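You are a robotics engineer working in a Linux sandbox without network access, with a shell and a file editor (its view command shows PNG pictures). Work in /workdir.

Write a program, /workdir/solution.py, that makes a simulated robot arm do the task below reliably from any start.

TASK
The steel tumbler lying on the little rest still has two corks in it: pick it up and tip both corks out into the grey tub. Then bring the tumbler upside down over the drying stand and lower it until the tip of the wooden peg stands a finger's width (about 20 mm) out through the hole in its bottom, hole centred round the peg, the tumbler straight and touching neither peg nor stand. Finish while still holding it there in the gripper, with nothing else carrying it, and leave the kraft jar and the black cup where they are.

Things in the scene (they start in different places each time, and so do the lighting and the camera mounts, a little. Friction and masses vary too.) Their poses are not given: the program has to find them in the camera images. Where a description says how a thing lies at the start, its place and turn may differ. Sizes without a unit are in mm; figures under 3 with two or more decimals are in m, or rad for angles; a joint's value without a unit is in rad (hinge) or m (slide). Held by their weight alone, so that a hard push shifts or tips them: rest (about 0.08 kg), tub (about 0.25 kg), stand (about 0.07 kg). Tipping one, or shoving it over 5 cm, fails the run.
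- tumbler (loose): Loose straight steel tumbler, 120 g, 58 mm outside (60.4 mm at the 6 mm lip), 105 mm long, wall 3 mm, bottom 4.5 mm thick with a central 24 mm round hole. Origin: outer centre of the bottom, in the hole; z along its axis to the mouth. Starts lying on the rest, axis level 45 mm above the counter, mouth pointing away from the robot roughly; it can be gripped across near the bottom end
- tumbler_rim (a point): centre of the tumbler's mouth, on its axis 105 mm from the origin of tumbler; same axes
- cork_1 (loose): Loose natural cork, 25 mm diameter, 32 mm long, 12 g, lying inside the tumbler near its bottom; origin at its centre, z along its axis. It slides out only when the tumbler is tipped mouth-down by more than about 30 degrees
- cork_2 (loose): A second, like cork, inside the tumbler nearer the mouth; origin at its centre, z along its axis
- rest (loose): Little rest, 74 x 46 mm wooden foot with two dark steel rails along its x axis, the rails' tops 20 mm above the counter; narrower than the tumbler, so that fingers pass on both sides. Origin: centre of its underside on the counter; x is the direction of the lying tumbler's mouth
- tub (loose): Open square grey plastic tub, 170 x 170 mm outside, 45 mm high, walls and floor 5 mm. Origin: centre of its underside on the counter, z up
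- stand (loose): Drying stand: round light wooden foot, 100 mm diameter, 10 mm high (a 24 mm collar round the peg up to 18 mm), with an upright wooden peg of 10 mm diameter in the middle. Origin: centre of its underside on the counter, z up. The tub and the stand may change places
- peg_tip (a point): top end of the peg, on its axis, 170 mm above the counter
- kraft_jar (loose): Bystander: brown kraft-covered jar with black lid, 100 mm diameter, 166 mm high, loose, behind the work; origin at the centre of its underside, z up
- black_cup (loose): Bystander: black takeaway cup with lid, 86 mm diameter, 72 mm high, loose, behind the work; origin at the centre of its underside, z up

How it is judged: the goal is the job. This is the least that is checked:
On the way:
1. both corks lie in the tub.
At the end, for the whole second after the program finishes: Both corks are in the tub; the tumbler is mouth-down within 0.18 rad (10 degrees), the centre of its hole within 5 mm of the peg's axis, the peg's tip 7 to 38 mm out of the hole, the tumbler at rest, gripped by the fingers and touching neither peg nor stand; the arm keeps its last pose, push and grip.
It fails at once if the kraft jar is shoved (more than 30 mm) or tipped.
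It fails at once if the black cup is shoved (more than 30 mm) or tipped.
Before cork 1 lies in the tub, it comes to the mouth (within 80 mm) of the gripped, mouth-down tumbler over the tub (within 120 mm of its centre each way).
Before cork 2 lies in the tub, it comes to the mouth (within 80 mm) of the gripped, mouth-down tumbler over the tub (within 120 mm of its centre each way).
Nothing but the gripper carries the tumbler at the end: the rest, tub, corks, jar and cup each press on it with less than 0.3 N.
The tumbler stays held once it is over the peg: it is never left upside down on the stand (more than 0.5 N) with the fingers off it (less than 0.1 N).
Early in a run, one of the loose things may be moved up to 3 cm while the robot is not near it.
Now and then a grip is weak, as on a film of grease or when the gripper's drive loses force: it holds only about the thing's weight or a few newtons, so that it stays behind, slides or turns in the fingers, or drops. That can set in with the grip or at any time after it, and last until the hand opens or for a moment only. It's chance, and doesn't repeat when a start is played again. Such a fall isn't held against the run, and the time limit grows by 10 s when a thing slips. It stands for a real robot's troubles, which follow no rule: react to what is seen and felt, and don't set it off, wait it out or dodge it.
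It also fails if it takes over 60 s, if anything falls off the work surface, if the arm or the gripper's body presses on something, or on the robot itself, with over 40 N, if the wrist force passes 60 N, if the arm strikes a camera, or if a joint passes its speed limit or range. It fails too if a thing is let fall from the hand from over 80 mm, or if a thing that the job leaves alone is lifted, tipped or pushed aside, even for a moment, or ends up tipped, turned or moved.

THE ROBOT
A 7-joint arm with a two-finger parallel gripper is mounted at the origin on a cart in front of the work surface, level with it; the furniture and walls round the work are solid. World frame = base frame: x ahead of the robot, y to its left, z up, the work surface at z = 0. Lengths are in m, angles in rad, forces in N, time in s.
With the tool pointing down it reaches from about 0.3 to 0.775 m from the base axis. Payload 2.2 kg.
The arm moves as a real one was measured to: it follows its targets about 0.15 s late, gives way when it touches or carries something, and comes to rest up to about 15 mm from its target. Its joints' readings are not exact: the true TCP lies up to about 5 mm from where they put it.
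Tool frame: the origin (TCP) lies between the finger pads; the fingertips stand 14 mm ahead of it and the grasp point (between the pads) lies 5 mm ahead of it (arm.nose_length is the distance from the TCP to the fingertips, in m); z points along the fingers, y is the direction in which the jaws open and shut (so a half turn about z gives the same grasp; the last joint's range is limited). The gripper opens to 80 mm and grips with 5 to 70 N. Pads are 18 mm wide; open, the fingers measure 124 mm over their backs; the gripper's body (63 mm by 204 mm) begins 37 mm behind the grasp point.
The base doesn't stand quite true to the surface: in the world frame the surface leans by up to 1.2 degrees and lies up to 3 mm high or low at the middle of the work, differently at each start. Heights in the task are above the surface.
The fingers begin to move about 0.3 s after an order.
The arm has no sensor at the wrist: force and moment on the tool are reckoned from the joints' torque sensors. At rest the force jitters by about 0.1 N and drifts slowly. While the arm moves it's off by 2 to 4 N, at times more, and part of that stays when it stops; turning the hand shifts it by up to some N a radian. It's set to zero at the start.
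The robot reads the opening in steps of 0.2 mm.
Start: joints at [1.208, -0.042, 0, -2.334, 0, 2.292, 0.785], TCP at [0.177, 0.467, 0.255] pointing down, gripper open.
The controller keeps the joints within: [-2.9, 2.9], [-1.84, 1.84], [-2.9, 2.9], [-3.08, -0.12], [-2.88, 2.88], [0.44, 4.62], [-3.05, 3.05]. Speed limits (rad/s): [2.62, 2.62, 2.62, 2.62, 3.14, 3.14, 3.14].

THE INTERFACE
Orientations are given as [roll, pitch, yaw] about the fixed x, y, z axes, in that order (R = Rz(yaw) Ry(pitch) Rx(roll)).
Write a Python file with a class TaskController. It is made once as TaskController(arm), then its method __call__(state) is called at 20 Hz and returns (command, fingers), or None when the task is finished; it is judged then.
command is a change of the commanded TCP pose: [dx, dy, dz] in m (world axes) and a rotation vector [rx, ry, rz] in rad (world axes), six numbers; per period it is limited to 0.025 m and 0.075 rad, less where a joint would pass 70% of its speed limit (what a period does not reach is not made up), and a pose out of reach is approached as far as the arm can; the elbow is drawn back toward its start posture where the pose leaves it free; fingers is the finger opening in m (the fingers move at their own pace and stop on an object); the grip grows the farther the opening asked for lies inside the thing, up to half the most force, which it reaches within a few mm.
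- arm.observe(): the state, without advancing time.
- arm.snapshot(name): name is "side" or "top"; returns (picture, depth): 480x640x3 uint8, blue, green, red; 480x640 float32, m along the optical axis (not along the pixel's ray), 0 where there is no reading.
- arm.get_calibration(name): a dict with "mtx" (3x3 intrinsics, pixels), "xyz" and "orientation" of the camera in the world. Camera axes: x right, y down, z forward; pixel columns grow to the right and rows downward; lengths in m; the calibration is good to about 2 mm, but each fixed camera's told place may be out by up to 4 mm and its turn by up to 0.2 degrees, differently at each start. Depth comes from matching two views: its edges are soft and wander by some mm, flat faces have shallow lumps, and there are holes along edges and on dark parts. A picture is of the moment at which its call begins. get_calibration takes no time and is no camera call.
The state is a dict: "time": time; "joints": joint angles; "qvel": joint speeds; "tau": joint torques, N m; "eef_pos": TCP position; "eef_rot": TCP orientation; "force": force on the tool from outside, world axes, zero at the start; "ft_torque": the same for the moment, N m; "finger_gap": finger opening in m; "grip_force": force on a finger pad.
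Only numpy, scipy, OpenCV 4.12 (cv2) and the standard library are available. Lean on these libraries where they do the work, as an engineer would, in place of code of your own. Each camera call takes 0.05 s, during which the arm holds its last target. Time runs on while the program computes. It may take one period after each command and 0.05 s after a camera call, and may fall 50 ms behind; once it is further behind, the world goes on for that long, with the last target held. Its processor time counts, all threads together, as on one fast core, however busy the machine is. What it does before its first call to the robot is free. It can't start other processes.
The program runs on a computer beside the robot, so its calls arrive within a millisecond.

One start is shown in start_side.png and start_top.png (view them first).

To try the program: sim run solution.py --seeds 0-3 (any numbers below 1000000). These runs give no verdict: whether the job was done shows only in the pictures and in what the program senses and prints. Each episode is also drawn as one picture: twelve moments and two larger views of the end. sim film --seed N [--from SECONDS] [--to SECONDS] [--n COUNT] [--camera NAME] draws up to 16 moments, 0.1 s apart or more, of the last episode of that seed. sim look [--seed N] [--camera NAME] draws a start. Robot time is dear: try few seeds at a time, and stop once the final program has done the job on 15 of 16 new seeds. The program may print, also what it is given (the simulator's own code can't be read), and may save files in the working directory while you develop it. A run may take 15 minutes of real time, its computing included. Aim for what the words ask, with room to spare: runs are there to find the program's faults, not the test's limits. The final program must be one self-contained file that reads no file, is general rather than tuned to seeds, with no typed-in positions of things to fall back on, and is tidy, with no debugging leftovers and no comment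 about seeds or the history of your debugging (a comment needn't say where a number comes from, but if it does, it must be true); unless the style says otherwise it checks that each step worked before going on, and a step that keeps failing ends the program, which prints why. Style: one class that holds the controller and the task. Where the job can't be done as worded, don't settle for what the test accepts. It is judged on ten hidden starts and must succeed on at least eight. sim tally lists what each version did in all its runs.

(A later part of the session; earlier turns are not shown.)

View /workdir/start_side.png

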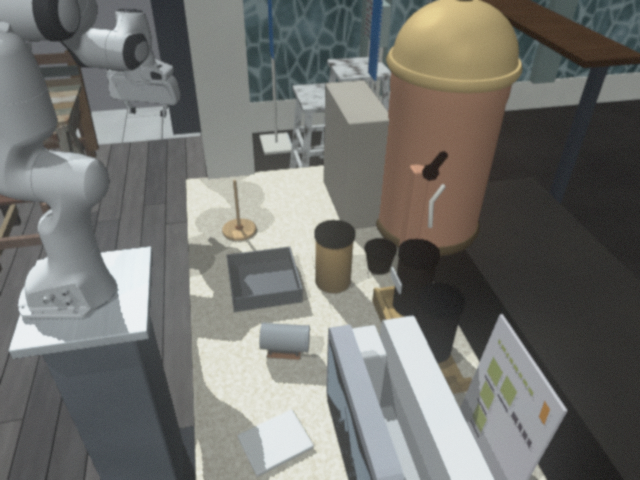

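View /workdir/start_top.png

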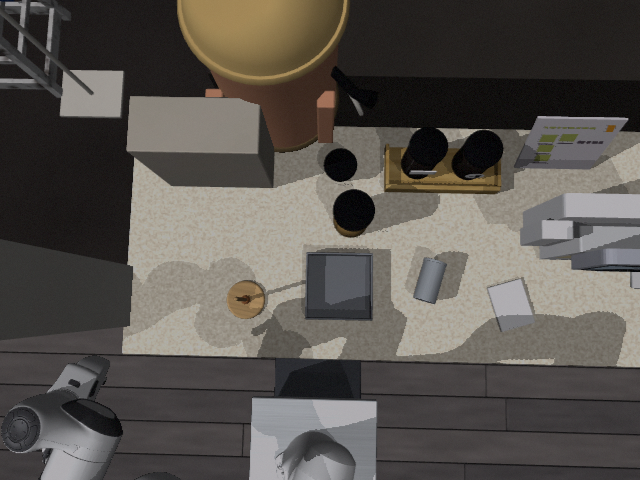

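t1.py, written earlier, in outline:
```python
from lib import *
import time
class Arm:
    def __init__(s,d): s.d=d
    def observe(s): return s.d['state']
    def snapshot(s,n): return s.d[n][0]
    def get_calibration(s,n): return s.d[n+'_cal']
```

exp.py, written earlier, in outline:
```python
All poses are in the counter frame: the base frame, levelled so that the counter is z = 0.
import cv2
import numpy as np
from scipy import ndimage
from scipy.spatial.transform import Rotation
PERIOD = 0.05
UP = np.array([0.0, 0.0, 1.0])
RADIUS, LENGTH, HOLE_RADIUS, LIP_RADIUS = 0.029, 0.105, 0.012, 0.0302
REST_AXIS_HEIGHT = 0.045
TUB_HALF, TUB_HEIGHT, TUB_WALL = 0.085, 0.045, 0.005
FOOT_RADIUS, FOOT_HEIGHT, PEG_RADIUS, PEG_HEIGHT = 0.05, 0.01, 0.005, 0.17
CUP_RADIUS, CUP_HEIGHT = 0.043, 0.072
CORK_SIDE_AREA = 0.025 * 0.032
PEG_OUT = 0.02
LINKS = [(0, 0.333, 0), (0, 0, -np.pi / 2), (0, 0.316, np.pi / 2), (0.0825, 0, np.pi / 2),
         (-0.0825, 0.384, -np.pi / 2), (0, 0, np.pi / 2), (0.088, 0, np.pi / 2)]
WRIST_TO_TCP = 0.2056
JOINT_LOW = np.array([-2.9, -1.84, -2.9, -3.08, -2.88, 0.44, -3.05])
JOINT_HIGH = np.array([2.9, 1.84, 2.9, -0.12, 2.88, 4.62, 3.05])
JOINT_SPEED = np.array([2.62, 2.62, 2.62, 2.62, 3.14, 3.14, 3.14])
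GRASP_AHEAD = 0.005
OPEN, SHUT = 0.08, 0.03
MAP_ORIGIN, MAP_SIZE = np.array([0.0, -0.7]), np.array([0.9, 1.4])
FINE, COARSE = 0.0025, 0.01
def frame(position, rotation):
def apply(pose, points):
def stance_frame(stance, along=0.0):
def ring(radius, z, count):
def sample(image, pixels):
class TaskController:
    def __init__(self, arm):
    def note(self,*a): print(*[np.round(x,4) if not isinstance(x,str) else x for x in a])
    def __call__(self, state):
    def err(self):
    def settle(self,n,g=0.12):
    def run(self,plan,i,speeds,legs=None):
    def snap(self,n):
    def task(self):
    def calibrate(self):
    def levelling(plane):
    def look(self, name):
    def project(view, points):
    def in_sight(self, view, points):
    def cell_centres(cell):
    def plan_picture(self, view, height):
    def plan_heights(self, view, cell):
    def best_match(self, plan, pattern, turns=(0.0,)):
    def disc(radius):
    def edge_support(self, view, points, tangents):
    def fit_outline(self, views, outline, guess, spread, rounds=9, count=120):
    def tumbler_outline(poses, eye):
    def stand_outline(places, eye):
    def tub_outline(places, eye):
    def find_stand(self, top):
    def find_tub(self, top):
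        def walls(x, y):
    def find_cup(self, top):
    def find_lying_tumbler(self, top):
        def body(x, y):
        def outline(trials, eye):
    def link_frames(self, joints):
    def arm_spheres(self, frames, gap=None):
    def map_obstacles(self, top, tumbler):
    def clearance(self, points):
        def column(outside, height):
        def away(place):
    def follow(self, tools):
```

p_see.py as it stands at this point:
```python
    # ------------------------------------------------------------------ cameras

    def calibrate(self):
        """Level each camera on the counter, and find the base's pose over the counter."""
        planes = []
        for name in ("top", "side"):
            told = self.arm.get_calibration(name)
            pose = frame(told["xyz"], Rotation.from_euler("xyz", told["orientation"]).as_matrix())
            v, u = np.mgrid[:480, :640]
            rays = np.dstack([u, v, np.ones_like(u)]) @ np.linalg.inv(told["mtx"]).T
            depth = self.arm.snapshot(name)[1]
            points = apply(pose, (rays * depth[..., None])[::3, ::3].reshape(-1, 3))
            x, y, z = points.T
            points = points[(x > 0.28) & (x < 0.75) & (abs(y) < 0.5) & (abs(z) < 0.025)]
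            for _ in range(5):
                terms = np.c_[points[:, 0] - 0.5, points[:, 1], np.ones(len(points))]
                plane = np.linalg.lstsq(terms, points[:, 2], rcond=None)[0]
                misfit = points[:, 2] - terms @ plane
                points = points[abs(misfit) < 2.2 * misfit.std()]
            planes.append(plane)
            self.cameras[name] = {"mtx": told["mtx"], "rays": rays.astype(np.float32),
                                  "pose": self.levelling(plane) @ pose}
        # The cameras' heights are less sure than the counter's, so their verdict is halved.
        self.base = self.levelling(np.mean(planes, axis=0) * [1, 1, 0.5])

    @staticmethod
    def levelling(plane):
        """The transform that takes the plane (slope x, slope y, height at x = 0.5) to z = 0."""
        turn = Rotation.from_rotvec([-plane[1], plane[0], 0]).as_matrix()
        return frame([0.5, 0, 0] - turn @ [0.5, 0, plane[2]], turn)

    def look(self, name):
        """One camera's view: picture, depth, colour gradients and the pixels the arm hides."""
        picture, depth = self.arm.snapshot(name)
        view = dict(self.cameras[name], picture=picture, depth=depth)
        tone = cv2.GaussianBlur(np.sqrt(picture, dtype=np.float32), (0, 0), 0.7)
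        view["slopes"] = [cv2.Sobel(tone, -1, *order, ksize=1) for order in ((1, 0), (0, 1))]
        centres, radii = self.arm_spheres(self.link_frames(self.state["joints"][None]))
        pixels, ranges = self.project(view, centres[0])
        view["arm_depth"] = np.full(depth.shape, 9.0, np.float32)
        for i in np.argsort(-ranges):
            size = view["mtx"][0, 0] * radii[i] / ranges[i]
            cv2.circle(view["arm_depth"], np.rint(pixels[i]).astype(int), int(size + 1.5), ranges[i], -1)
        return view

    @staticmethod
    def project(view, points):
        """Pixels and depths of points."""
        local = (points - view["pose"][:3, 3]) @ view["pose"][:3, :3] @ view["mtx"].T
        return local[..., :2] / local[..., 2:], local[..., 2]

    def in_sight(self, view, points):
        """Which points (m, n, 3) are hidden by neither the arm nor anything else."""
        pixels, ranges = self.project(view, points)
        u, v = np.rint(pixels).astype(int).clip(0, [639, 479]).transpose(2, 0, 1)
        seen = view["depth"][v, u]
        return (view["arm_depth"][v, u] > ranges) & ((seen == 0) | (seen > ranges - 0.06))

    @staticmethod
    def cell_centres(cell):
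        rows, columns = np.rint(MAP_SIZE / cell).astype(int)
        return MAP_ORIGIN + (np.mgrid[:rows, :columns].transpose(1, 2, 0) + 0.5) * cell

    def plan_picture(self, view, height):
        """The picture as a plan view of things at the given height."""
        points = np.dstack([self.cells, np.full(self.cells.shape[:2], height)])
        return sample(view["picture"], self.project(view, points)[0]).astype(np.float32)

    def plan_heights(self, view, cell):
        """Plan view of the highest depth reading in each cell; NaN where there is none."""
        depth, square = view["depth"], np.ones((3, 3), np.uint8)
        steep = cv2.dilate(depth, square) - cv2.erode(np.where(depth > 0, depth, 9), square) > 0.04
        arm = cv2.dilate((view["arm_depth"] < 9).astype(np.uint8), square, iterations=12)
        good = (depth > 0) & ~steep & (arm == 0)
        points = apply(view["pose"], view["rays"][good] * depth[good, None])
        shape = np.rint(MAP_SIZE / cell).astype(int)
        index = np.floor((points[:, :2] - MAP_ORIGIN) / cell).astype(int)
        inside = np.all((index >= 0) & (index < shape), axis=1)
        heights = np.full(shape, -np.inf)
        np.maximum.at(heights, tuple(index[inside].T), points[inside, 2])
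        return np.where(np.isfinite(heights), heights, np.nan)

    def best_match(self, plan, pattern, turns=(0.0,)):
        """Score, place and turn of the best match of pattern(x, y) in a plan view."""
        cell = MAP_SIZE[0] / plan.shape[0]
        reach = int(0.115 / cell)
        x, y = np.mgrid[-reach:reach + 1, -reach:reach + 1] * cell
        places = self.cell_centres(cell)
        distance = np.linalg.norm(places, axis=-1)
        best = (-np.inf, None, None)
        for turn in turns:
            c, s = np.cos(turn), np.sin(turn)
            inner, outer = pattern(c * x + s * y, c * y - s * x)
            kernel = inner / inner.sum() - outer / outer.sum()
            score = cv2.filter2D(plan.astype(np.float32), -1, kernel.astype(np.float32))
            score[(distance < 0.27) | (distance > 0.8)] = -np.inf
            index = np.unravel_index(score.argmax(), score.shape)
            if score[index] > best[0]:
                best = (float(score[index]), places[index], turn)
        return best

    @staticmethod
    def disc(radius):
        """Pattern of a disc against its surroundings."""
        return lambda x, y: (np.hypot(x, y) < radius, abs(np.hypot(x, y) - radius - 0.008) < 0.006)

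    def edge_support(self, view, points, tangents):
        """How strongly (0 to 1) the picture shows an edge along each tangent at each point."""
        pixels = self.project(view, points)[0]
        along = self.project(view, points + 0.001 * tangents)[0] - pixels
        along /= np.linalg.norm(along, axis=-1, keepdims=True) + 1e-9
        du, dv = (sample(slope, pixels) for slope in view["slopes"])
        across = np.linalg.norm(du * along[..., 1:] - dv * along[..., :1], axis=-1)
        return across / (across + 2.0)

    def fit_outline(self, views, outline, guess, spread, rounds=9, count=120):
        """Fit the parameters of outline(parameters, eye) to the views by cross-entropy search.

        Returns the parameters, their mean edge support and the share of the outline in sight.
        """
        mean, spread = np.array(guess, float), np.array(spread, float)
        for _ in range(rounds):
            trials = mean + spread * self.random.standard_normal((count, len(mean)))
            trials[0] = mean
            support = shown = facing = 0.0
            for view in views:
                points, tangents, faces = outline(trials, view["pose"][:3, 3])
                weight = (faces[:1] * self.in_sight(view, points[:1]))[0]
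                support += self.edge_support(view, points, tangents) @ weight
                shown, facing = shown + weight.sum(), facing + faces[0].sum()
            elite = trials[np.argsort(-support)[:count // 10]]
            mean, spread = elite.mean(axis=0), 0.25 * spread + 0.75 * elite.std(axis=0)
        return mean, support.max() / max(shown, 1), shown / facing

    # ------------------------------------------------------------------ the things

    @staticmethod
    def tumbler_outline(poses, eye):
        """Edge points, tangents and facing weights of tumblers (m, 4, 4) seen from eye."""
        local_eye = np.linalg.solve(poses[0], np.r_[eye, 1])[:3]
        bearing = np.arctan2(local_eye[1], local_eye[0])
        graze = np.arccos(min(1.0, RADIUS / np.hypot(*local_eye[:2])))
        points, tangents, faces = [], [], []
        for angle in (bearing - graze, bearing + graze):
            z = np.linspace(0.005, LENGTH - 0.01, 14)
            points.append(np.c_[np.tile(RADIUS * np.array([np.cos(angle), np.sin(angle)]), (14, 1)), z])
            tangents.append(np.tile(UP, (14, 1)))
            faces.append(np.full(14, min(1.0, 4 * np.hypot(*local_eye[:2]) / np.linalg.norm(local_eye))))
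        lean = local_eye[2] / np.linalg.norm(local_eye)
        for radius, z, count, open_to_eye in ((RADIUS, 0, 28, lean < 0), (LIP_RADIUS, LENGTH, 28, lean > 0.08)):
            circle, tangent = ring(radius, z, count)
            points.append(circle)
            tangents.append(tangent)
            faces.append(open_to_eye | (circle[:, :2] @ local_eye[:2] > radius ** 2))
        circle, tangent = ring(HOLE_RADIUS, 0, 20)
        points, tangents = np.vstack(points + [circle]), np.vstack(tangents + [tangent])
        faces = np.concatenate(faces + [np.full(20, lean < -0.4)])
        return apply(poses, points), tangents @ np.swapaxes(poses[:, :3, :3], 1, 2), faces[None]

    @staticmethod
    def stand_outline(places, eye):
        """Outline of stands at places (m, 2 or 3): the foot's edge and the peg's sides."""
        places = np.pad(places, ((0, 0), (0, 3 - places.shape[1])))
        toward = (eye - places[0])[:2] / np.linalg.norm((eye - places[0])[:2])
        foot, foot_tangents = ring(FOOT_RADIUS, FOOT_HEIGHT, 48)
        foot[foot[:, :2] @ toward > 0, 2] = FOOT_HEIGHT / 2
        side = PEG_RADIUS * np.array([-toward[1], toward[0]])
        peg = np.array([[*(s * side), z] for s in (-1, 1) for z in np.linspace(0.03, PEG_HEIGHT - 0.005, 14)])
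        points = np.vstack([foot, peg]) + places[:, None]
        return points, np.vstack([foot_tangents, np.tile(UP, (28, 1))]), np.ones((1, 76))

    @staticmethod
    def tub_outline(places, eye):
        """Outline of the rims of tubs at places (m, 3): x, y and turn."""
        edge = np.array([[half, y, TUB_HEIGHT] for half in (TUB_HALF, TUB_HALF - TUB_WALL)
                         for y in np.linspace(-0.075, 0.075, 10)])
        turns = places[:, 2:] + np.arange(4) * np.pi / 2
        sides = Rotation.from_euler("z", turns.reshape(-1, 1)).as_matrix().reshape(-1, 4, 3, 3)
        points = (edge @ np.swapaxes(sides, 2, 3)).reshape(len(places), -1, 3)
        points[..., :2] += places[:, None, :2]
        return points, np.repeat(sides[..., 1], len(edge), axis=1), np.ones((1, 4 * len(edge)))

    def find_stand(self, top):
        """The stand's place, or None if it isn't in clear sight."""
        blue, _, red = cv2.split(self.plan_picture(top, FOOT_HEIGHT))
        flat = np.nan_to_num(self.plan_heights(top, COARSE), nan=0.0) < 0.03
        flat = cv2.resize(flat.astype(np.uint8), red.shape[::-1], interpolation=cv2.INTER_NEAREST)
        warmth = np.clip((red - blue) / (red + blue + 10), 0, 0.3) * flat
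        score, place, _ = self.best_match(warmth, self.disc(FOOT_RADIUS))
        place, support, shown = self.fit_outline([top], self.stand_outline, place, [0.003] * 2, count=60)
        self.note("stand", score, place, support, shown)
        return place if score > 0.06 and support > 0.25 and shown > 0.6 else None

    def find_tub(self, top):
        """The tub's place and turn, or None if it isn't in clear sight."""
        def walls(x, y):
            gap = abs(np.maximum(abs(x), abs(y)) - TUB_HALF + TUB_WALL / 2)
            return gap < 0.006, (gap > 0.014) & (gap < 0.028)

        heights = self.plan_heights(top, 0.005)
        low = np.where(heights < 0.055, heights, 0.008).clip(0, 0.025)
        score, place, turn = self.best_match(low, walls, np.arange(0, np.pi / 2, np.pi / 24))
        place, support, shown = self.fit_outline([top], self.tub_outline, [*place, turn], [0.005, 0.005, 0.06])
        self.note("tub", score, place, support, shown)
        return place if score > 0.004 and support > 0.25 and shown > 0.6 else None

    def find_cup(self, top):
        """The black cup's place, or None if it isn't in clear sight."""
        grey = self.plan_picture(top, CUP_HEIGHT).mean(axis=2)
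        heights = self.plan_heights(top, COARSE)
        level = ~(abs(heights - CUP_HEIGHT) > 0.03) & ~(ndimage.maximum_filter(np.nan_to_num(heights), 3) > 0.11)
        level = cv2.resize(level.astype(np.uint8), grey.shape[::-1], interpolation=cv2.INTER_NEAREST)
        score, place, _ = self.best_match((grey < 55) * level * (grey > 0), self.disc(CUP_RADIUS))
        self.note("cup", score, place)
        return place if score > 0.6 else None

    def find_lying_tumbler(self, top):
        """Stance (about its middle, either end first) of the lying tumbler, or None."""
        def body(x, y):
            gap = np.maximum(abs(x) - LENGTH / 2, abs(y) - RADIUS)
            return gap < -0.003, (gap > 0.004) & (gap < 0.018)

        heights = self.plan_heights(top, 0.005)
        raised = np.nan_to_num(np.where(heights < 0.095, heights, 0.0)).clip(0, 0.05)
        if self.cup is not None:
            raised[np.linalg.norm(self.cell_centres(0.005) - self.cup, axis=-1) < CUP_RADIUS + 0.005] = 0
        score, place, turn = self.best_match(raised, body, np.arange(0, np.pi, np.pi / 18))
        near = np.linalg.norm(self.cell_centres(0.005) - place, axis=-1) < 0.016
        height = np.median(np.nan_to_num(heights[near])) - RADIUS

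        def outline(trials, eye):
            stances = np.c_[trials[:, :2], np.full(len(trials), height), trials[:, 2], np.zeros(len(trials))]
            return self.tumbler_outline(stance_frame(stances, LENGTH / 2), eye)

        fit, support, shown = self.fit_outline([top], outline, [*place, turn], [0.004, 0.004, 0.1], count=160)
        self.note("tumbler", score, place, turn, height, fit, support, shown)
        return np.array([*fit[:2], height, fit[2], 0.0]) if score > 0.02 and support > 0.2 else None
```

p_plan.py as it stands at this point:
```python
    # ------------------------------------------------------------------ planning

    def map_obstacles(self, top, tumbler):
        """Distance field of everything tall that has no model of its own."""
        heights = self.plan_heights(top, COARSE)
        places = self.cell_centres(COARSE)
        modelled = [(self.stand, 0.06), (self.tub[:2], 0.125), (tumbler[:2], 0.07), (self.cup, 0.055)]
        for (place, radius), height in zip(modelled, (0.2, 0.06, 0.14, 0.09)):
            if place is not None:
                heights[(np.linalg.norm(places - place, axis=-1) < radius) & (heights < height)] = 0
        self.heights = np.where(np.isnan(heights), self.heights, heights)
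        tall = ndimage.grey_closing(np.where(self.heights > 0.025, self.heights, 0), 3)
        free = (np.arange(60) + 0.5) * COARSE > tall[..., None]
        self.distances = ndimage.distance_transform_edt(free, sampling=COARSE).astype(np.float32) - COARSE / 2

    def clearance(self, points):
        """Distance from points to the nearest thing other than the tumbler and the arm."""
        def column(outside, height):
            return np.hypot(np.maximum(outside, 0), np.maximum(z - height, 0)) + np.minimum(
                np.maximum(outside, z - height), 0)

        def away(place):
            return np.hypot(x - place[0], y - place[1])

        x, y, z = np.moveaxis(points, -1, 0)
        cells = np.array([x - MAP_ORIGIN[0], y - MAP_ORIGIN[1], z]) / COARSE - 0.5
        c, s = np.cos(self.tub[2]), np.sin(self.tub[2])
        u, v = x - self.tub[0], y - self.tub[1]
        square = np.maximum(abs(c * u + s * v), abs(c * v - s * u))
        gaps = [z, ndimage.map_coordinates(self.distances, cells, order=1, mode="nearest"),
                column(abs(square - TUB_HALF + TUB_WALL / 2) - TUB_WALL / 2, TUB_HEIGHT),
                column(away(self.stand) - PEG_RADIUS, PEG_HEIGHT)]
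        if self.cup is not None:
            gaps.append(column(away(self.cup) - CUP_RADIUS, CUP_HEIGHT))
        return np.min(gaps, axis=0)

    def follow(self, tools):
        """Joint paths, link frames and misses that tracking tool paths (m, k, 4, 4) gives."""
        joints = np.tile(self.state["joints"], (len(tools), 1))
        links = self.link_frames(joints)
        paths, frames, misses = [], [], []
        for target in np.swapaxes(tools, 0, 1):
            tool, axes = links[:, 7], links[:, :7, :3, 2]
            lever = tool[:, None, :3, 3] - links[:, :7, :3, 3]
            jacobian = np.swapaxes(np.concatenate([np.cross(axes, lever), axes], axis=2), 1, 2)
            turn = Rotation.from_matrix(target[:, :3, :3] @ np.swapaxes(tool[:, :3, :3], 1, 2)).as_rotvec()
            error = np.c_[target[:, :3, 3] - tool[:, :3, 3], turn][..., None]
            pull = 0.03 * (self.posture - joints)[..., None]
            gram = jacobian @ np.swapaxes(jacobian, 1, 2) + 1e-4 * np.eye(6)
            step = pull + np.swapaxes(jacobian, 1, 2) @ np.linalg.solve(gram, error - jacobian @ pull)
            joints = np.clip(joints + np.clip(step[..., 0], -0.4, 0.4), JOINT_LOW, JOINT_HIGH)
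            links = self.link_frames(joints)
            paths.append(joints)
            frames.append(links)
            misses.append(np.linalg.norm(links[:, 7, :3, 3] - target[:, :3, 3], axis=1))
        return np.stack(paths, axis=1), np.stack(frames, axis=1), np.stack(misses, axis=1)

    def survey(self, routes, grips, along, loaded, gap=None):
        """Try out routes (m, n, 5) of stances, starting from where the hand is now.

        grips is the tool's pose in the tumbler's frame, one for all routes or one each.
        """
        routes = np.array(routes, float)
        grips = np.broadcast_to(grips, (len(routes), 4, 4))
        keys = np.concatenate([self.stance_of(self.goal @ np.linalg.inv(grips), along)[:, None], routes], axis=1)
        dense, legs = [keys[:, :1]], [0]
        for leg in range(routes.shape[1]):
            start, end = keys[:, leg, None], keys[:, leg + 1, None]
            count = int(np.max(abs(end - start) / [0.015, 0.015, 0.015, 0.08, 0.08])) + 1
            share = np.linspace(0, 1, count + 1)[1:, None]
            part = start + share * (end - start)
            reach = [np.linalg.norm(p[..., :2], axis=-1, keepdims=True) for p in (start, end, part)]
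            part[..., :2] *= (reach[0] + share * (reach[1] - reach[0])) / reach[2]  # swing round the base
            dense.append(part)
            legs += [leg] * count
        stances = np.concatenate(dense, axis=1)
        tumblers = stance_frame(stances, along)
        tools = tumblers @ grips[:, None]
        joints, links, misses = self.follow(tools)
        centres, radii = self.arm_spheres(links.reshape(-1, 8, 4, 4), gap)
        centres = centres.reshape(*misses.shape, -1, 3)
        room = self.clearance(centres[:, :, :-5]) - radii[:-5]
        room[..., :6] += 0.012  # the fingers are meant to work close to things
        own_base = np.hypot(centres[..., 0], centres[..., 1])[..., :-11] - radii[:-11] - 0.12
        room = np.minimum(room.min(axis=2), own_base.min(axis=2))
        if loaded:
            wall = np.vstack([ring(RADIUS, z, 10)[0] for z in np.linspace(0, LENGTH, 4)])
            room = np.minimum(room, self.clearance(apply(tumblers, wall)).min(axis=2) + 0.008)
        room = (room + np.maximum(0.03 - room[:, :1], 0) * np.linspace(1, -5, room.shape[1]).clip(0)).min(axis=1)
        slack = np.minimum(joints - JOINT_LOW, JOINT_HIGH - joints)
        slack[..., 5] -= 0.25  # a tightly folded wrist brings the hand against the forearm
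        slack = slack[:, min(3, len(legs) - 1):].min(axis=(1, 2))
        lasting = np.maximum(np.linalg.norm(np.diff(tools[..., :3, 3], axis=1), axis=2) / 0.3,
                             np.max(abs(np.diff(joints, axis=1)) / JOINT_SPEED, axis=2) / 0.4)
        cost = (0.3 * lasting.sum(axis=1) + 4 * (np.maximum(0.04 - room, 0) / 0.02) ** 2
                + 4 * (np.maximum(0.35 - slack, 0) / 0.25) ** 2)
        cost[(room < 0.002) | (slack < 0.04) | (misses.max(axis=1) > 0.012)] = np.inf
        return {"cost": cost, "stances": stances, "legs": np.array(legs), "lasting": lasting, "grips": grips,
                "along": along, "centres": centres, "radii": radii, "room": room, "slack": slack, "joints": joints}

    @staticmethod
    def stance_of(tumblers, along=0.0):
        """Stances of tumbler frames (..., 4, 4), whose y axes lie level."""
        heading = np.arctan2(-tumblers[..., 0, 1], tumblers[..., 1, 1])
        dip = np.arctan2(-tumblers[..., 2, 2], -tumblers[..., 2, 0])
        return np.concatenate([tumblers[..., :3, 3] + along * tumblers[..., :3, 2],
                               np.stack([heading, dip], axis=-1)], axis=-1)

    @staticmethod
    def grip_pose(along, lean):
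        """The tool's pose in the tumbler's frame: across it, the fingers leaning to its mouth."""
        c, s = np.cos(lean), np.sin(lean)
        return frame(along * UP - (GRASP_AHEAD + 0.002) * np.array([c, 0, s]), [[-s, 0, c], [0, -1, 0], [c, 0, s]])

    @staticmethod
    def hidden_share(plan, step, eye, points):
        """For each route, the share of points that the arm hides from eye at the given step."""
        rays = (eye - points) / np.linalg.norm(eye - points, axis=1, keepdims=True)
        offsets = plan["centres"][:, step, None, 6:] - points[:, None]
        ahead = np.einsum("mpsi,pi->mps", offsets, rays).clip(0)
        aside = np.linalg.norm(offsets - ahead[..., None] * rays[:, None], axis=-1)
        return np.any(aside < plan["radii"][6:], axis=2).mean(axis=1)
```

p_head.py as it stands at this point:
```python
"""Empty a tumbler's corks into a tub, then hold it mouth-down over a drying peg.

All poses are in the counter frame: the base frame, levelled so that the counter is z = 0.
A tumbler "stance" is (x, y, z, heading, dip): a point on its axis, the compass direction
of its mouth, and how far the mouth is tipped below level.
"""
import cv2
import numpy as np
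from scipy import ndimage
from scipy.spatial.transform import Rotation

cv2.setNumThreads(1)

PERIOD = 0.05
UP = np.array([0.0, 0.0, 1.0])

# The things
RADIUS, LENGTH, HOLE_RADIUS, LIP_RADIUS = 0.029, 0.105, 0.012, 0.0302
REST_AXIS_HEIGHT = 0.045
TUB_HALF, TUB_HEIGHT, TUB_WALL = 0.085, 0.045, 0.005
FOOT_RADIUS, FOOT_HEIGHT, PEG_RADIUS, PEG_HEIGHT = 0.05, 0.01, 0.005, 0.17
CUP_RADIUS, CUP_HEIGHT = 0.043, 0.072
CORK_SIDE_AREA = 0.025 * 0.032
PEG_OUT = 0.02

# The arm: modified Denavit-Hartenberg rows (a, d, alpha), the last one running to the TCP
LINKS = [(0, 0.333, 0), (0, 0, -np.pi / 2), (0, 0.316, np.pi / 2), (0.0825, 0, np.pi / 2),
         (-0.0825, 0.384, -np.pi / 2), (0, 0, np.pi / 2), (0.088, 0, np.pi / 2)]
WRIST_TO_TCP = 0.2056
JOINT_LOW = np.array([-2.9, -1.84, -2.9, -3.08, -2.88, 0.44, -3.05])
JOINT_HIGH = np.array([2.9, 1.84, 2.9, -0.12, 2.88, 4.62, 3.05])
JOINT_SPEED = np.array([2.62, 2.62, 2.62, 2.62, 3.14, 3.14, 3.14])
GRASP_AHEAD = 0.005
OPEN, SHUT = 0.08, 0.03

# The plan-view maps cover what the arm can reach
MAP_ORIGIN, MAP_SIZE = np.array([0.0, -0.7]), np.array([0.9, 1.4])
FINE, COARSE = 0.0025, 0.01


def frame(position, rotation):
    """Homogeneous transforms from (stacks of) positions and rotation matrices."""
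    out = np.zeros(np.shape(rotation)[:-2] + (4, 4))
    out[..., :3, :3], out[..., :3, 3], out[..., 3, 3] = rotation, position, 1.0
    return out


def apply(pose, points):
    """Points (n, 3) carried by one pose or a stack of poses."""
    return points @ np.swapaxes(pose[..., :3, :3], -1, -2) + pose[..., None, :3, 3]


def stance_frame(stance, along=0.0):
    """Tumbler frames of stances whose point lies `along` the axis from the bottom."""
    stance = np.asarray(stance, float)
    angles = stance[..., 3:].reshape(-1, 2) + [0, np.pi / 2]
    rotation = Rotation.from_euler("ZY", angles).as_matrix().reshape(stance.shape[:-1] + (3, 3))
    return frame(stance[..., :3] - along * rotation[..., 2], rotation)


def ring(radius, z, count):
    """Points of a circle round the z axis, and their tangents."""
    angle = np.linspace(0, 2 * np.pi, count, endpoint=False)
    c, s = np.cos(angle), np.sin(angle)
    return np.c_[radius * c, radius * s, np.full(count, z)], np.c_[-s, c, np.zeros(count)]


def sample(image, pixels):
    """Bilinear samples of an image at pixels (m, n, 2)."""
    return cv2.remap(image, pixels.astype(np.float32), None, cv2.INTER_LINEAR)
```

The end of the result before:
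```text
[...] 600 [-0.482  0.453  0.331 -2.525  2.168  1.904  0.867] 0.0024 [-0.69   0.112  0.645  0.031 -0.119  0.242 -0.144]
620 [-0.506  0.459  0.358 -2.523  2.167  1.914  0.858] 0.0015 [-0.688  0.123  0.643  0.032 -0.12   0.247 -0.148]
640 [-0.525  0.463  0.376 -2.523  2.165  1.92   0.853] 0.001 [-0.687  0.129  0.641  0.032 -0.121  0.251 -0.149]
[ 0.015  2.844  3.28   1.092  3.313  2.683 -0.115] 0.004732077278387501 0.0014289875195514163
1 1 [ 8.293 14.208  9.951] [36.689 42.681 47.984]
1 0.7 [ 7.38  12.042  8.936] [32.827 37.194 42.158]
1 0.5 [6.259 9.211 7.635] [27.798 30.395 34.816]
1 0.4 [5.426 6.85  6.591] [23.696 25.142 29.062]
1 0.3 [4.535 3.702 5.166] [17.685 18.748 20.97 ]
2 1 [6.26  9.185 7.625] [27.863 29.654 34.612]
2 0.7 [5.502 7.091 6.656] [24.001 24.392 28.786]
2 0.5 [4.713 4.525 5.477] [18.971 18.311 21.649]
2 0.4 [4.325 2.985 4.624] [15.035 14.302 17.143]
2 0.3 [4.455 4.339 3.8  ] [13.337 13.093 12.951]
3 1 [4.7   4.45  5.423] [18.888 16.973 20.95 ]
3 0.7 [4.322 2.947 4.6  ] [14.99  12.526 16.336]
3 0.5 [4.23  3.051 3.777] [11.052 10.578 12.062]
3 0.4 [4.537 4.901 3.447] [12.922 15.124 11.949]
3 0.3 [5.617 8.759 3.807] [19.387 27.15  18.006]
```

```bash
cd /workdir; python3 - <<'E'
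import re
s=open('p_see.py').read()
a=s.index('    def fit_outline'); b=s.index('    @staticmethod\n    def tub_outline')
s=s[:a]+'''    def fit_outline(self, views, outline, guess, spread, rounds=9, count=120, pull=0.0):
        """Fit the parameters of outline(parameters, eye) to the views by cross-entropy search.

        pull holds parameters that the views leave open to the guess. Returns the parameters,
        and for each view the mean edge support and the share of the outline in sight.
        """
        mean, scatter = np.array(guess, float), np.array(spread, float)
        for _ in range(rounds):
            trials = mean + scatter * self.random.standard_normal((count, len(mean)))
            trials[0] = mean
            score = -pull * np.log1p(((trials - guess) / spread) ** 2).sum(axis=1)
            support, shown = [], []
            for view in views:
                points, tangents, faces = outline(trials, view["pose"][:3, 3])
                weight = faces * self.in_sight(view, points[:1])[0]
                total = self.edge_support(view, points, tangents) @ weight
                score += total
                support.append(total[0] / max(weight.sum(), 1))
                shown.append(weight.sum() / faces.sum())
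            elite = trials[np.argsort(-score)[:count // 10]]
            mean, scatter = elite.mean(axis=0), 0.25 * scatter + 0.75 * elite.std(axis=0)
        return mean, np.array(support), np.array(shown)

    # ------------------------------------------------------------------ the things

    @staticmethod
    def tumbler_outline(poses, eye):
        """Edge points, tangents and facing weights of tumblers (m, 4, 4) seen from eye."""
        local_eye = np.linalg.solve(poses[0], np.r_[eye, 1])[:3]
        sight = local_eye / np.linalg.norm(local_eye)
        bearing = np.arctan2(sight[1], sight[0])
        points, tangents, faces = [], [], []
        for angle in (bearing - np.pi / 2, bearing + np.pi / 2):
            points.append([[RADIUS * np.cos(angle), RADIUS * np.sin(angle), z] for z in np.linspace(0.005, 0.095, 14)])
            tangents.append(np.tile(UP, (14, 1)))
            faces.append(np.full(14, np.hypot(*sight[:2])))
        bottom_on, mouth_on = sight[2] < 0, sight[2] > 0.08
        for radius, z, whole, near_half in ((RADIUS, 0, bottom_on, True), (LIP_RADIUS, LENGTH, mouth_on, True),
                                            (HOLE_RADIUS, 0, sight[2] < -0.35, False),
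                                            (RADIUS - WALL, 0, sight[2] < -0.8, False)):
            circle, tangent = ring(radius, z, 28)
            points.append(circle)
            tangents.append(tangent)
            faces.append(whole | near_half & (circle[:, :2] @ local_eye[:2] > radius ** 2))
        points, tangents, faces = np.vstack(points), np.vstack(tangents), np.concatenate(faces)
        used = faces > 0
        return apply(poses, points[used]), tangents[used] @ np.swapaxes(poses[:, :3, :3], 1, 2), faces[used]

    @staticmethod
    def stand_outline(places, eye):
        """Outline of stands at places (m, 2): the foot's edges and the peg's sides."""
        places = np.pad(places, ((0, 0), (0, 1)))
        toward = (eye - places[0])[:2] / np.linalg.norm((eye - places[0])[:2])
        foot, tangents = ring(FOOT_RADIUS, FOOT_HEIGHT, 48)
        near = foot[:, :2] @ toward > 0
        side = PEG_RADIUS * np.array([-toward[1], toward[0]])
        peg = [[*(s * side), z] for s in (-1, 1) for z in np.linspace(0.03, PEG_HEIGHT - 0.005, 14)]
        points = np.vstack([foot, foot[near] * [1, 1, 0], peg])
        faces = np.r_[np.where(near, 0.5, 1), np.full(near.sum(), 0.5), np.ones(28)]
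        return points + places[:, None], np.vstack([tangents, tangents[near], np.tile(UP, (28, 1))]), faces

'''+s[b:]
s=s.replace("np.ones((1, 4 * len(edge)))","np.ones(4 * len(edge))")
open('p_see.py','w').write(s)
s=open('p_head.py').read().replace("RADIUS, LENGTH, HOLE_RADIUS, LIP_RADIUS = 0.029, 0.105, 0.012, 0.0302","RADIUS, LENGTH, WALL, HOLE_RADIUS, LIP_RADIUS = 0.029, 0.105, 0.003, 0.012, 0.0302")
open('p_head.py','w').write(s)
E
cat p_head.py p_init1.py p_exp.py p_see.py p_kin.py p_plan.py > exp.py
cat > t4.py <<'E'
from t1 import Arm,load,pickle,glob
from exp import *
TaskController.note=lambda *a:None
def draw(c,view,im,o,k):
    p,t,f=o; px=c.project(view,p)[0][0]; vis=c.in_sight(view,p[:1])[0]
    for q,w in zip(px,vis): cv2.circle(im,tuple(np.rint((q+.5)*k-.5).astype(int)),1,(0,0,255) if w else (255,0,0),-1)
def tile(c,v,outs,p,r=40,k=4):
    im=cv2.resize(v['picture'],None,fx=k,fy=k,interpolation=cv2.INTER_CUBIC)
    for o in outs: draw(c,v,im,o,k)
    return cv2.getRectSubPix(im,(2*r*k,2*r*k),tuple(np.rint(c.project(v,np.array(p))[0]*k)))
if __name__=='__main__':
  rows=[[],[]];r3=[]
  for f,k in (('d/run_194.pkl',2),('d/run_85.pkl',1)):
    if not glob.glob(f): f='d/run_84.pkl'
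    log,snaps,cams,base,stand,tub=pickle.load(open(f,'rb'))
    c=TaskController(Arm(load(k))); top=c.look('top'); stand=c.find_stand(top); side=c.look('side')
    fit=c.fit_outline([side],c.stand_outline,stand,[.005,.009],count=200); print(stand,fit)
    r3.append(tile(c,side,[c.stand_outline(fit[0][None],side['pose'][:3,3])],[*stand,.08]))
    c.cameras['side']['pose'][:2,3]+=stand-fit[0]
    for n in ('hover','z0.1','z0.045'):
        st,t,s=snaps[n]; c.arm.d={'top':[t],'side':[s]}; c.state=st
        V=[c.look('top'),c.look('side')]
        T=c.link_frames(st['joints'][None])[0,7]@np.linalg.inv(c.grip_pose(.038,.1))
        def poses(p): return T@frame(p[:,:3],Rotation.from_euler('y',p[:,3:]).as_matrix())
        for vv,sp in ((V,[.003,.003,.012,.08]),(V,[.003,.003,.012,.08]),(V,[.003,.003,.003,.04]),(V[:1],[.003,.003,.003,.04])):
            p,su,sh=c.fit_outline(vv,lambda p,e:c.tumbler_outline(poses(p),e),[0]*4,sp,count=200,rounds=12,pull=.5)
            print(n,(p*1000).round(1),su.round(2),sh.round(2),((poses(p[None])[0,:3,3]-[*stand,0])*1000).round(1))
            if vv is V: P=poses(p[None])
        for i in (0,1): rows[i].append(tile(c,V[i],[c.tumbler_outline(P,V[i]['pose'][:3,3]),c.stand_outline(stand[None],V[i]['pose'][:3,3])],P[0,:3,3]-[0,0,.04]))
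  for k in (3,5,13,15):
    c=TaskController(Arm(load(k))); top=c.look('top'); stand=c.find_stand(top); side=c.look('side')
    fit=c.fit_outline([side],c.stand_outline,stand,[.005,.009],count=200); print(fit[0]-stand,fit[1:])
    r3.append(tile(c,side,[c.stand_outline(fit[0][None],side['pose'][:3,3])],[*stand,.08]))
  cv2.imwrite('a.png',np.vstack([np.hstack(r) for r in rows+[r3]]))
E
sed -i 's/^exec(.*$/if __name__=="__main__": &/' t1.py; ls d; python3 t4.py
```

View /workdir/a.png

```text
cap0_x.pkl
cap10_x.pkl
cap11_x.pkl
cap12_x.pkl
cap13_x.pkl
cap14_x.pkl
cap15_x.pkl
cap16_x.pkl
cap17_x.pkl
cap1_x.pkl
cap2_x.pkl
cap3_x.pkl
cap4_x.pkl
cap5_x.pkl
cap6_x.pkl
cap7_x.pkl
cap8_x.pkl
cap9_x.pkl
run_194.pkl
run_85.pkl
[0.4569999  0.19459579] (array([0.45207958, 0.19778942]), array([0.58226885]), array([1.]))
hover [ -2.2   5.4  -4.  -25.2] [0.63 0.33] [0.92 0.57] [  5.9   0.2 319.5]
hover [ -2.3   5.4  -4.  -25.7] [0.63 0.33] [0.92 0.57] [  5.9   0.2 319.5]
hover [ -2.2   5.4  -3.8 -22.4] [0.64 0.33] [0.92 0.57] [  5.9   0.3 319.3]
hover [-1.7  6.1  1.5  4.2] [0.64] [0.91] [  6.3   1.1 314. ]
z0.1 [ -1.7   5.8  -2.5 -74.2] [0.63 0.35] [0.87 0.62] [  6.2   0.8 207.2]
z0.1 [ -1.6   5.8  -2.4 -74. ] [0.63 0.35] [0.87 0.62] [  6.2   0.9 207.1]
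z0.1 [ -1.5   5.8  -2.  -23.3] [0.62 0.35] [0.9  0.63] [  6.2   1.  206.7]
z0.1 [-1.3  6.1  0.8 -5.5] [0.63] [0.91] [  6.3   1.3 204. ]
z0.045 [  -1.6    5.8   -1.7 -121.4] [0.61 0.44] [0.85 0.48] [  5.9   1.1 151.9]
z0.045 [ -3.4   4.1  -4.6 -16.5] [0.59 0.44] [0.89 0.43] [  5.2  -1.2 154.8]
z0.045 [ -1.4   5.8  -2.1 -43.8] [0.6  0.45] [0.87 0.46] [  5.8   1.3 152.3]
z0.045 [ -1.3   6.1   0.4 -30.2] [0.6] [0.87] [  6.    1.6 149.8]
[0.5025675  0.08502553] (array([0.50808684, 0.07014473]), array([0.51455538]), array([1.]))
hover [  -1.5   -4.7    0.8 -106.5] [0.62 0.42] [0.88 0.67] [ -5.    2.4 314.5]
hover [ -1.4  -4.7   1.  -99.9] [0.62 0.42] [0.88 0.66] [ -4.9   2.4 314.4]
hover [ -1.4  -4.7   0.9 -89.5] [0.62 0.42] [0.88 0.66] [ -4.9   2.4 314.5]
hover [-1.1 -4.6  2.  50.3] [0.62] [0.99] [ -4.6   2.6 313.3]
z0.1 [-1.5 -3.6 -4.7 59.4] [0.56 0.37] [0.99 0.69] [ -2.8   1.3 209.3]
z0.1 [-1.5 -3.5 -4.4 65.4] [0.56 0.37] [1.   0.68] [ -2.7   1.2 209. ]
z0.1 [-1.4 -3.6 -3.8 55.9] [0.55 0.37] [0.97 0.68] [ -2.7   1.4 208.4]
z0.1 [-1.  -4.4  1.1 46.4] [0.56] [0.98] [ -3.    2.2 203.5]
z0.045 [-2.3 -5.9  6.1 50.7] [0.55 0.33] [0.99 0.68] [ -6.5   2.8 143.9]
z0.045 [-2.4 -5.9  6.  51.3] [0.55 0.33] [1.   0.68] [ -6.5   2.8 144. ]
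z0.045 [-2.4 -5.8  6.3  3.5] [0.54 0.34] [0.94 0.68] [ -6.5   2.7 143.6]
z0.045 [-2.9 -5.8 -0.2 -6.6] [0.54] [0.94] [ -6.8   2.3 150.1]
[-0.00266487 -0.00560854] (array([0.57891541]), array([1.]))
[ 0.00121234 -0.00253392] (array([0.5024729]), array([1.]))
[-0.00553337 -0.01249361] (array([0.5946082]), array([1.]))
[-0.00051106 -0.01120673] (array([0.56283192]), array([1.]))
```

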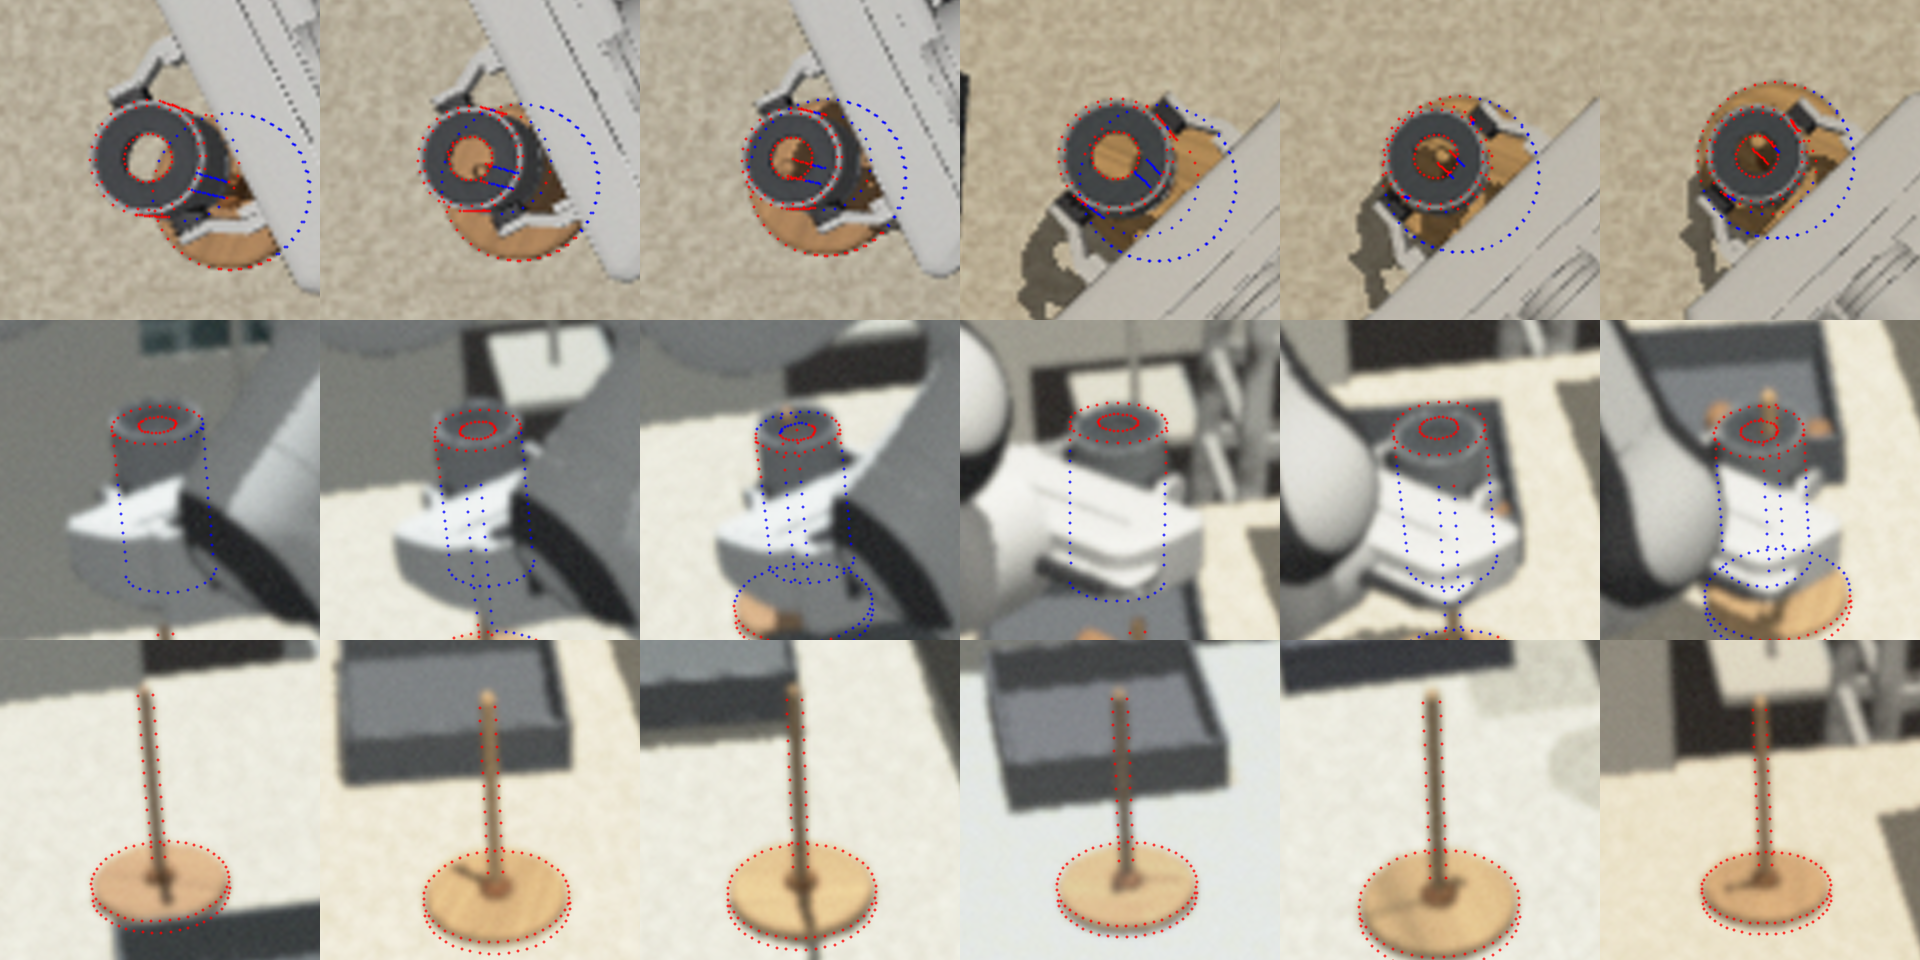

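```bash
cd /workdir; python3 - <<'E'
s=open('p_see.py').read()
s=s.replace('''        centres, radii = self.arm_spheres''','''        view["lines"] = cv2.morphologyEx(cv2.cvtColor(tone, cv2.COLOR_BGR2GRAY), cv2.MORPH_TOPHAT, np.ones((5, 5)))
        centres, radii = self.arm_spheres''')
s=s.replace('''        """How strongly (0 to 1) the picture shows an edge along each tangent at each point."""''','''        """How strongly (0 to 1) the picture shows an edge along each tangent at each point.

        A zero tangent asks for a thin bright line instead.
        """''')
s=s.replace('''        return across / (across + 2.0)''','''        across = np.where(tangents.any(axis=-1), across, 3 * sample(view["lines"], pixels))
        return across / (across + 2.0)''')
s=s.replace('''        points, tangents, faces = np.vstack(points)''','''        points.append(ring(RADIUS - WALL / 2, 0, 40)[0])  # the wall's bright end round the dark bottom
        tangents.append(np.zeros((40, 3)))
        faces.append(np.full(40, 2.0 * (sight[2] < -0.25)))
        points, tangents, faces = np.vstack(points)''')
s=s.replace("(HOLE_RADIUS, 0, sight[2] < -0.35, False)","(HOLE_RADIUS, 0, sight[2] < -0.6, False)").replace("(RADIUS, 0, bottom_on, True)","(RADIUS, 0, bottom_on, True)")
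open('p_see.py','w').write(s)
s=open('t4.py').read()
s=s.replace("((V,[.003,.003,.012,.08]),(V,[.003,.003,.012,.08]),(V,[.003,.003,.003,.04]),(V[:1],[.003,.003,.003,.04]))","((V,[.003,.003,.012,.08]),(V,[.004,.004,.012,1e-6]),(V,[.003,.003,.003,1e-6]))")
s=s.replace("        for i in (0,1): rows","""        pts=apply(P[0],ring(.02,0,24)[0]);px,rg=c.project(V[0],pts[None]);dd=sample(V[0]['depth'],px);print('depth z err',np.median((rg-dd)[dd>0]).round(4))
        for i in (0,1): rows""")
open('t4.py','w').write(s)
E
cat p_head.py p_init1.py p_exp.py p_see.py p_kin.py p_plan.py > exp.py; python3 t4.py
```

```text
[0.4569999  0.19459579] (array([0.45207958, 0.19778942]), array([0.58226885]), array([1.]))
hover [ -2.7   5.   -8.1 -19.8] [0.51 0.3 ] [0.96 0.66] [  5.8  -0.4 323.6]
hover [-2.7  5.  -8.2 -0. ] [0.51 0.3 ] [0.95 0.66] [  5.8  -0.4 323.7]
hover [-2.7  5.  -8.2 -0. ] [0.51 0.3 ] [0.95 0.66] [  5.8  -0.4 323.7]
depth z err -0.0095
z0.1 [-2.   5.4 -7.7  6.2] [0.52 0.43] [0.96 0.78] [  6.    0.4 212.5]
z0.1 [-2.   5.4 -7.7  0. ] [0.52 0.43] [0.96 0.78] [  6.    0.4 212.4]
z0.1 [-1.9  5.4 -7.6 -0. ] [0.52 0.43] [0.96 0.78] [  6.    0.4 212.3]
depth z err -0.0189
z0.045 [ -2.3   4.7 -11.8 -27.7] [0.52 0.4 ] [0.93 0.42] [  5.2  -0.  162. ]
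z0.045 [ -2.4   4.7 -12.4   0. ] [0.52 0.41] [0.95 0.42] [  5.2  -0.1 162.6]
z0.045 [-2.   5.2 -8.   0. ] [0.52 0.39] [0.96 0.46] [  5.5   0.5 158.2]
depth z err -0.0114
[0.5025675  0.08502553] (array([0.50808684, 0.07014473]), array([0.51455538]), array([1.]))
hover [-0.8 -4.8  5.5 50.4] [0.52 0.37] [0.99 0.78] [ -4.5   2.9 309.9]
hover [-0.9 -4.8  6.4 -0. ] [0.51 0.37] [0.97 0.78] [ -4.6   2.9 309. ]
hover [-0.9 -4.8  6.3  0. ] [0.51 0.37] [0.97 0.78] [ -4.6   2.9 309. ]
depth z err -0.0208
z0.1 [-0.8 -4.5  3.9 47.9] [0.48 0.47] [0.99 0.78] [ -2.8   2.4 200.8]
z0.1 [-0.9 -4.5  4.   0. ] [0.47 0.46] [0.97 0.79] [ -2.9   2.4 200.6]
z0.1 [-1.  -4.4  3.8 -0. ] [0.47 0.46] [0.97 0.79] [ -2.9   2.2 200.9]
depth z err -0.0189
z0.045 [ -0.7  -4.4   1.7 171.5] [0.48 0.37] [1.   0.84] [ -4.2   2.8 148.3]
z0.045 [-0.6 -4.4  2.4  0. ] [0.48 0.36] [0.97 0.8 ] [ -4.1   2.9 147.5]
z0.045 [-0.6 -4.4  2.3  0. ] [0.48 0.36] [0.97 0.8 ] [ -4.1   2.9 147.7]
depth z err -0.0244
[-0.00266487 -0.00560854] (array([0.57891541]), array([1.]))
[ 0.00121234 -0.00253392] (array([0.5024729]), array([1.]))
[-0.00553337 -0.01249361] (array([0.5946082]), array([1.]))
[-0.00051106 -0.01120673] (array([0.56283192]), array([1.]))
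```

```bash
cd /workdir; cat > t5.py <<'E'
from t1 import Arm,load
from exp import *
TaskController.note=lambda *a:None
np.set_printoptions(suppress=True,linewidth=200,precision=2)
for k in range(18):
    c=TaskController(Arm(load(k))); top=c.look('top'); c.cup=c.find_cup(top)
    tu=c.find_lying_tumbler(top)
    if np.cos(tu[3])<0: tu[3]-=np.pi
    out=[]
    for flip in (0,np.pi):
        T=stance_frame(tu+[0,0,0,flip,0],LENGTH/2)
        eye=np.linalg.solve(T,top['pose'][:,3])[:3]
        ang=np.arctan2(eye[1],eye[0])+np.linspace(-.9,.9,19)
        zs=np.arange(.094,.1025,.001)
        P=np.array([[[RADIUS*np.cos(a),RADIUS*np.sin(a),z] for a in ang] for z in zs])
        dark=cv2.morphologyEx(np.sqrt(top['picture'].mean(2,dtype=np.float32)),cv2.MORPH_BLACKHAT,np.ones((3,3)))
        out.append(sample(dark,c.project(top,apply(T,P))[0]).mean(1))
    print(k,out[0].max().round(2),out[1].max().round(2),out[0],out[1])
E
python3 t5.py
```

```text
0 0.4 0.2 [0.02 0.02 0.05 0.19 0.37 0.4  0.26 0.13 0.12] [0.03 0.03 0.03 0.04 0.06 0.14 0.2  0.2  0.19]
1 1.1 0.29 [0.04 0.06 0.09 0.14 0.56 1.04 1.1  0.57 0.1 ] [0.05 0.05 0.04 0.04 0.04 0.04 0.04 0.03 0.29]
2 0.64 0.02 [0.02 0.04 0.15 0.39 0.64 0.63 0.37 0.14 0.1 ] [0.01 0.01 0.01 0.01 0.01 0.02 0.02 0.02 0.02]
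3 0.73 2.29 [0.02 0.02 0.02 0.03 0.04 0.1  0.29 0.58 0.73] [0.03 0.04 0.04 0.03 0.03 0.03 0.11 1.01 2.29]
4 0.83 0.05 [0.06 0.09 0.18 0.44 0.77 0.83 0.51 0.19 0.09] [0.01 0.01 0.01 0.02 0.02 0.02 0.03 0.03 0.05]
5 0.47 0.03 [0.03 0.03 0.04 0.11 0.28 0.47 0.45 0.27 0.12] [0.02 0.02 0.02 0.02 0.02 0.02 0.02 0.02 0.03]
6 0.88 0.03 [0.03 0.05 0.17 0.48 0.84 0.88 0.55 0.2  0.11] [0.03 0.03 0.02 0.02 0.02 0.02 0.02 0.02 0.01]
7 0.69 0.04 [0.03 0.03 0.04 0.15 0.42 0.69 0.61 0.3  0.09] [0.03 0.03 0.04 0.03 0.03 0.03 0.04 0.04 0.04]
8 0.81 0.07 [0.08 0.09 0.15 0.45 0.79 0.81 0.45 0.11 0.07] [0.05 0.06 0.07 0.06 0.05 0.05 0.05 0.05 0.05]
9 0.7 1.58 [0.04 0.03 0.03 0.04 0.05 0.19 0.48 0.7  0.57] [0.05 0.05 0.05 0.04 0.04 0.04 0.1  0.56 1.58]
10 0.47 0.04 [0.05 0.06 0.08 0.2  0.38 0.47 0.4  0.22 0.18] [0.04 0.04 0.04 0.03 0.03 0.03 0.04 0.04 0.04]
11 0.92 0.04 [0.02 0.1  0.32 0.71 0.92 0.75 0.37 0.15 0.09] [0.03 0.04 0.04 0.03 0.03 0.02 0.02 0.02 0.02]
12 0.72 2.34 [0.03 0.03 0.04 0.05 0.06 0.17 0.43 0.72 0.71] [0.01 0.02 0.07 0.13 0.14 0.11 0.35 1.2  2.34]
13 0.57 0.35 [0.03 0.03 0.04 0.06 0.25 0.5  0.57 0.33 0.09] [0.03 0.03 0.03 0.03 0.02 0.02 0.02 0.03 0.35]
14 0.36 0.26 [0.03 0.04 0.08 0.19 0.32 0.36 0.21 0.07 0.03] [0.06 0.06 0.06 0.07 0.07 0.07 0.11 0.18 0.26]
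15 0.67 0.04 [0.02 0.03 0.03 0.12 0.39 0.67 0.62 0.31 0.09] [0.03 0.04 0.04 0.04 0.03 0.03 0.03 0.03 0.02]
16 0.79 0.21 [0.02 0.05 0.07 0.12 0.27 0.57 0.79 0.67 0.34] [0.01 0.02 0.02 0.02 0.02 0.02 0.02 0.04 0.21]
17 0.87 0.03 [0.02 0.03 0.1  0.42 0.78 0.87 0.59 0.23 0.09] [0.03 0.03 0.02 0.02 0.02 0.02 0.02 0.02 0.01]
```

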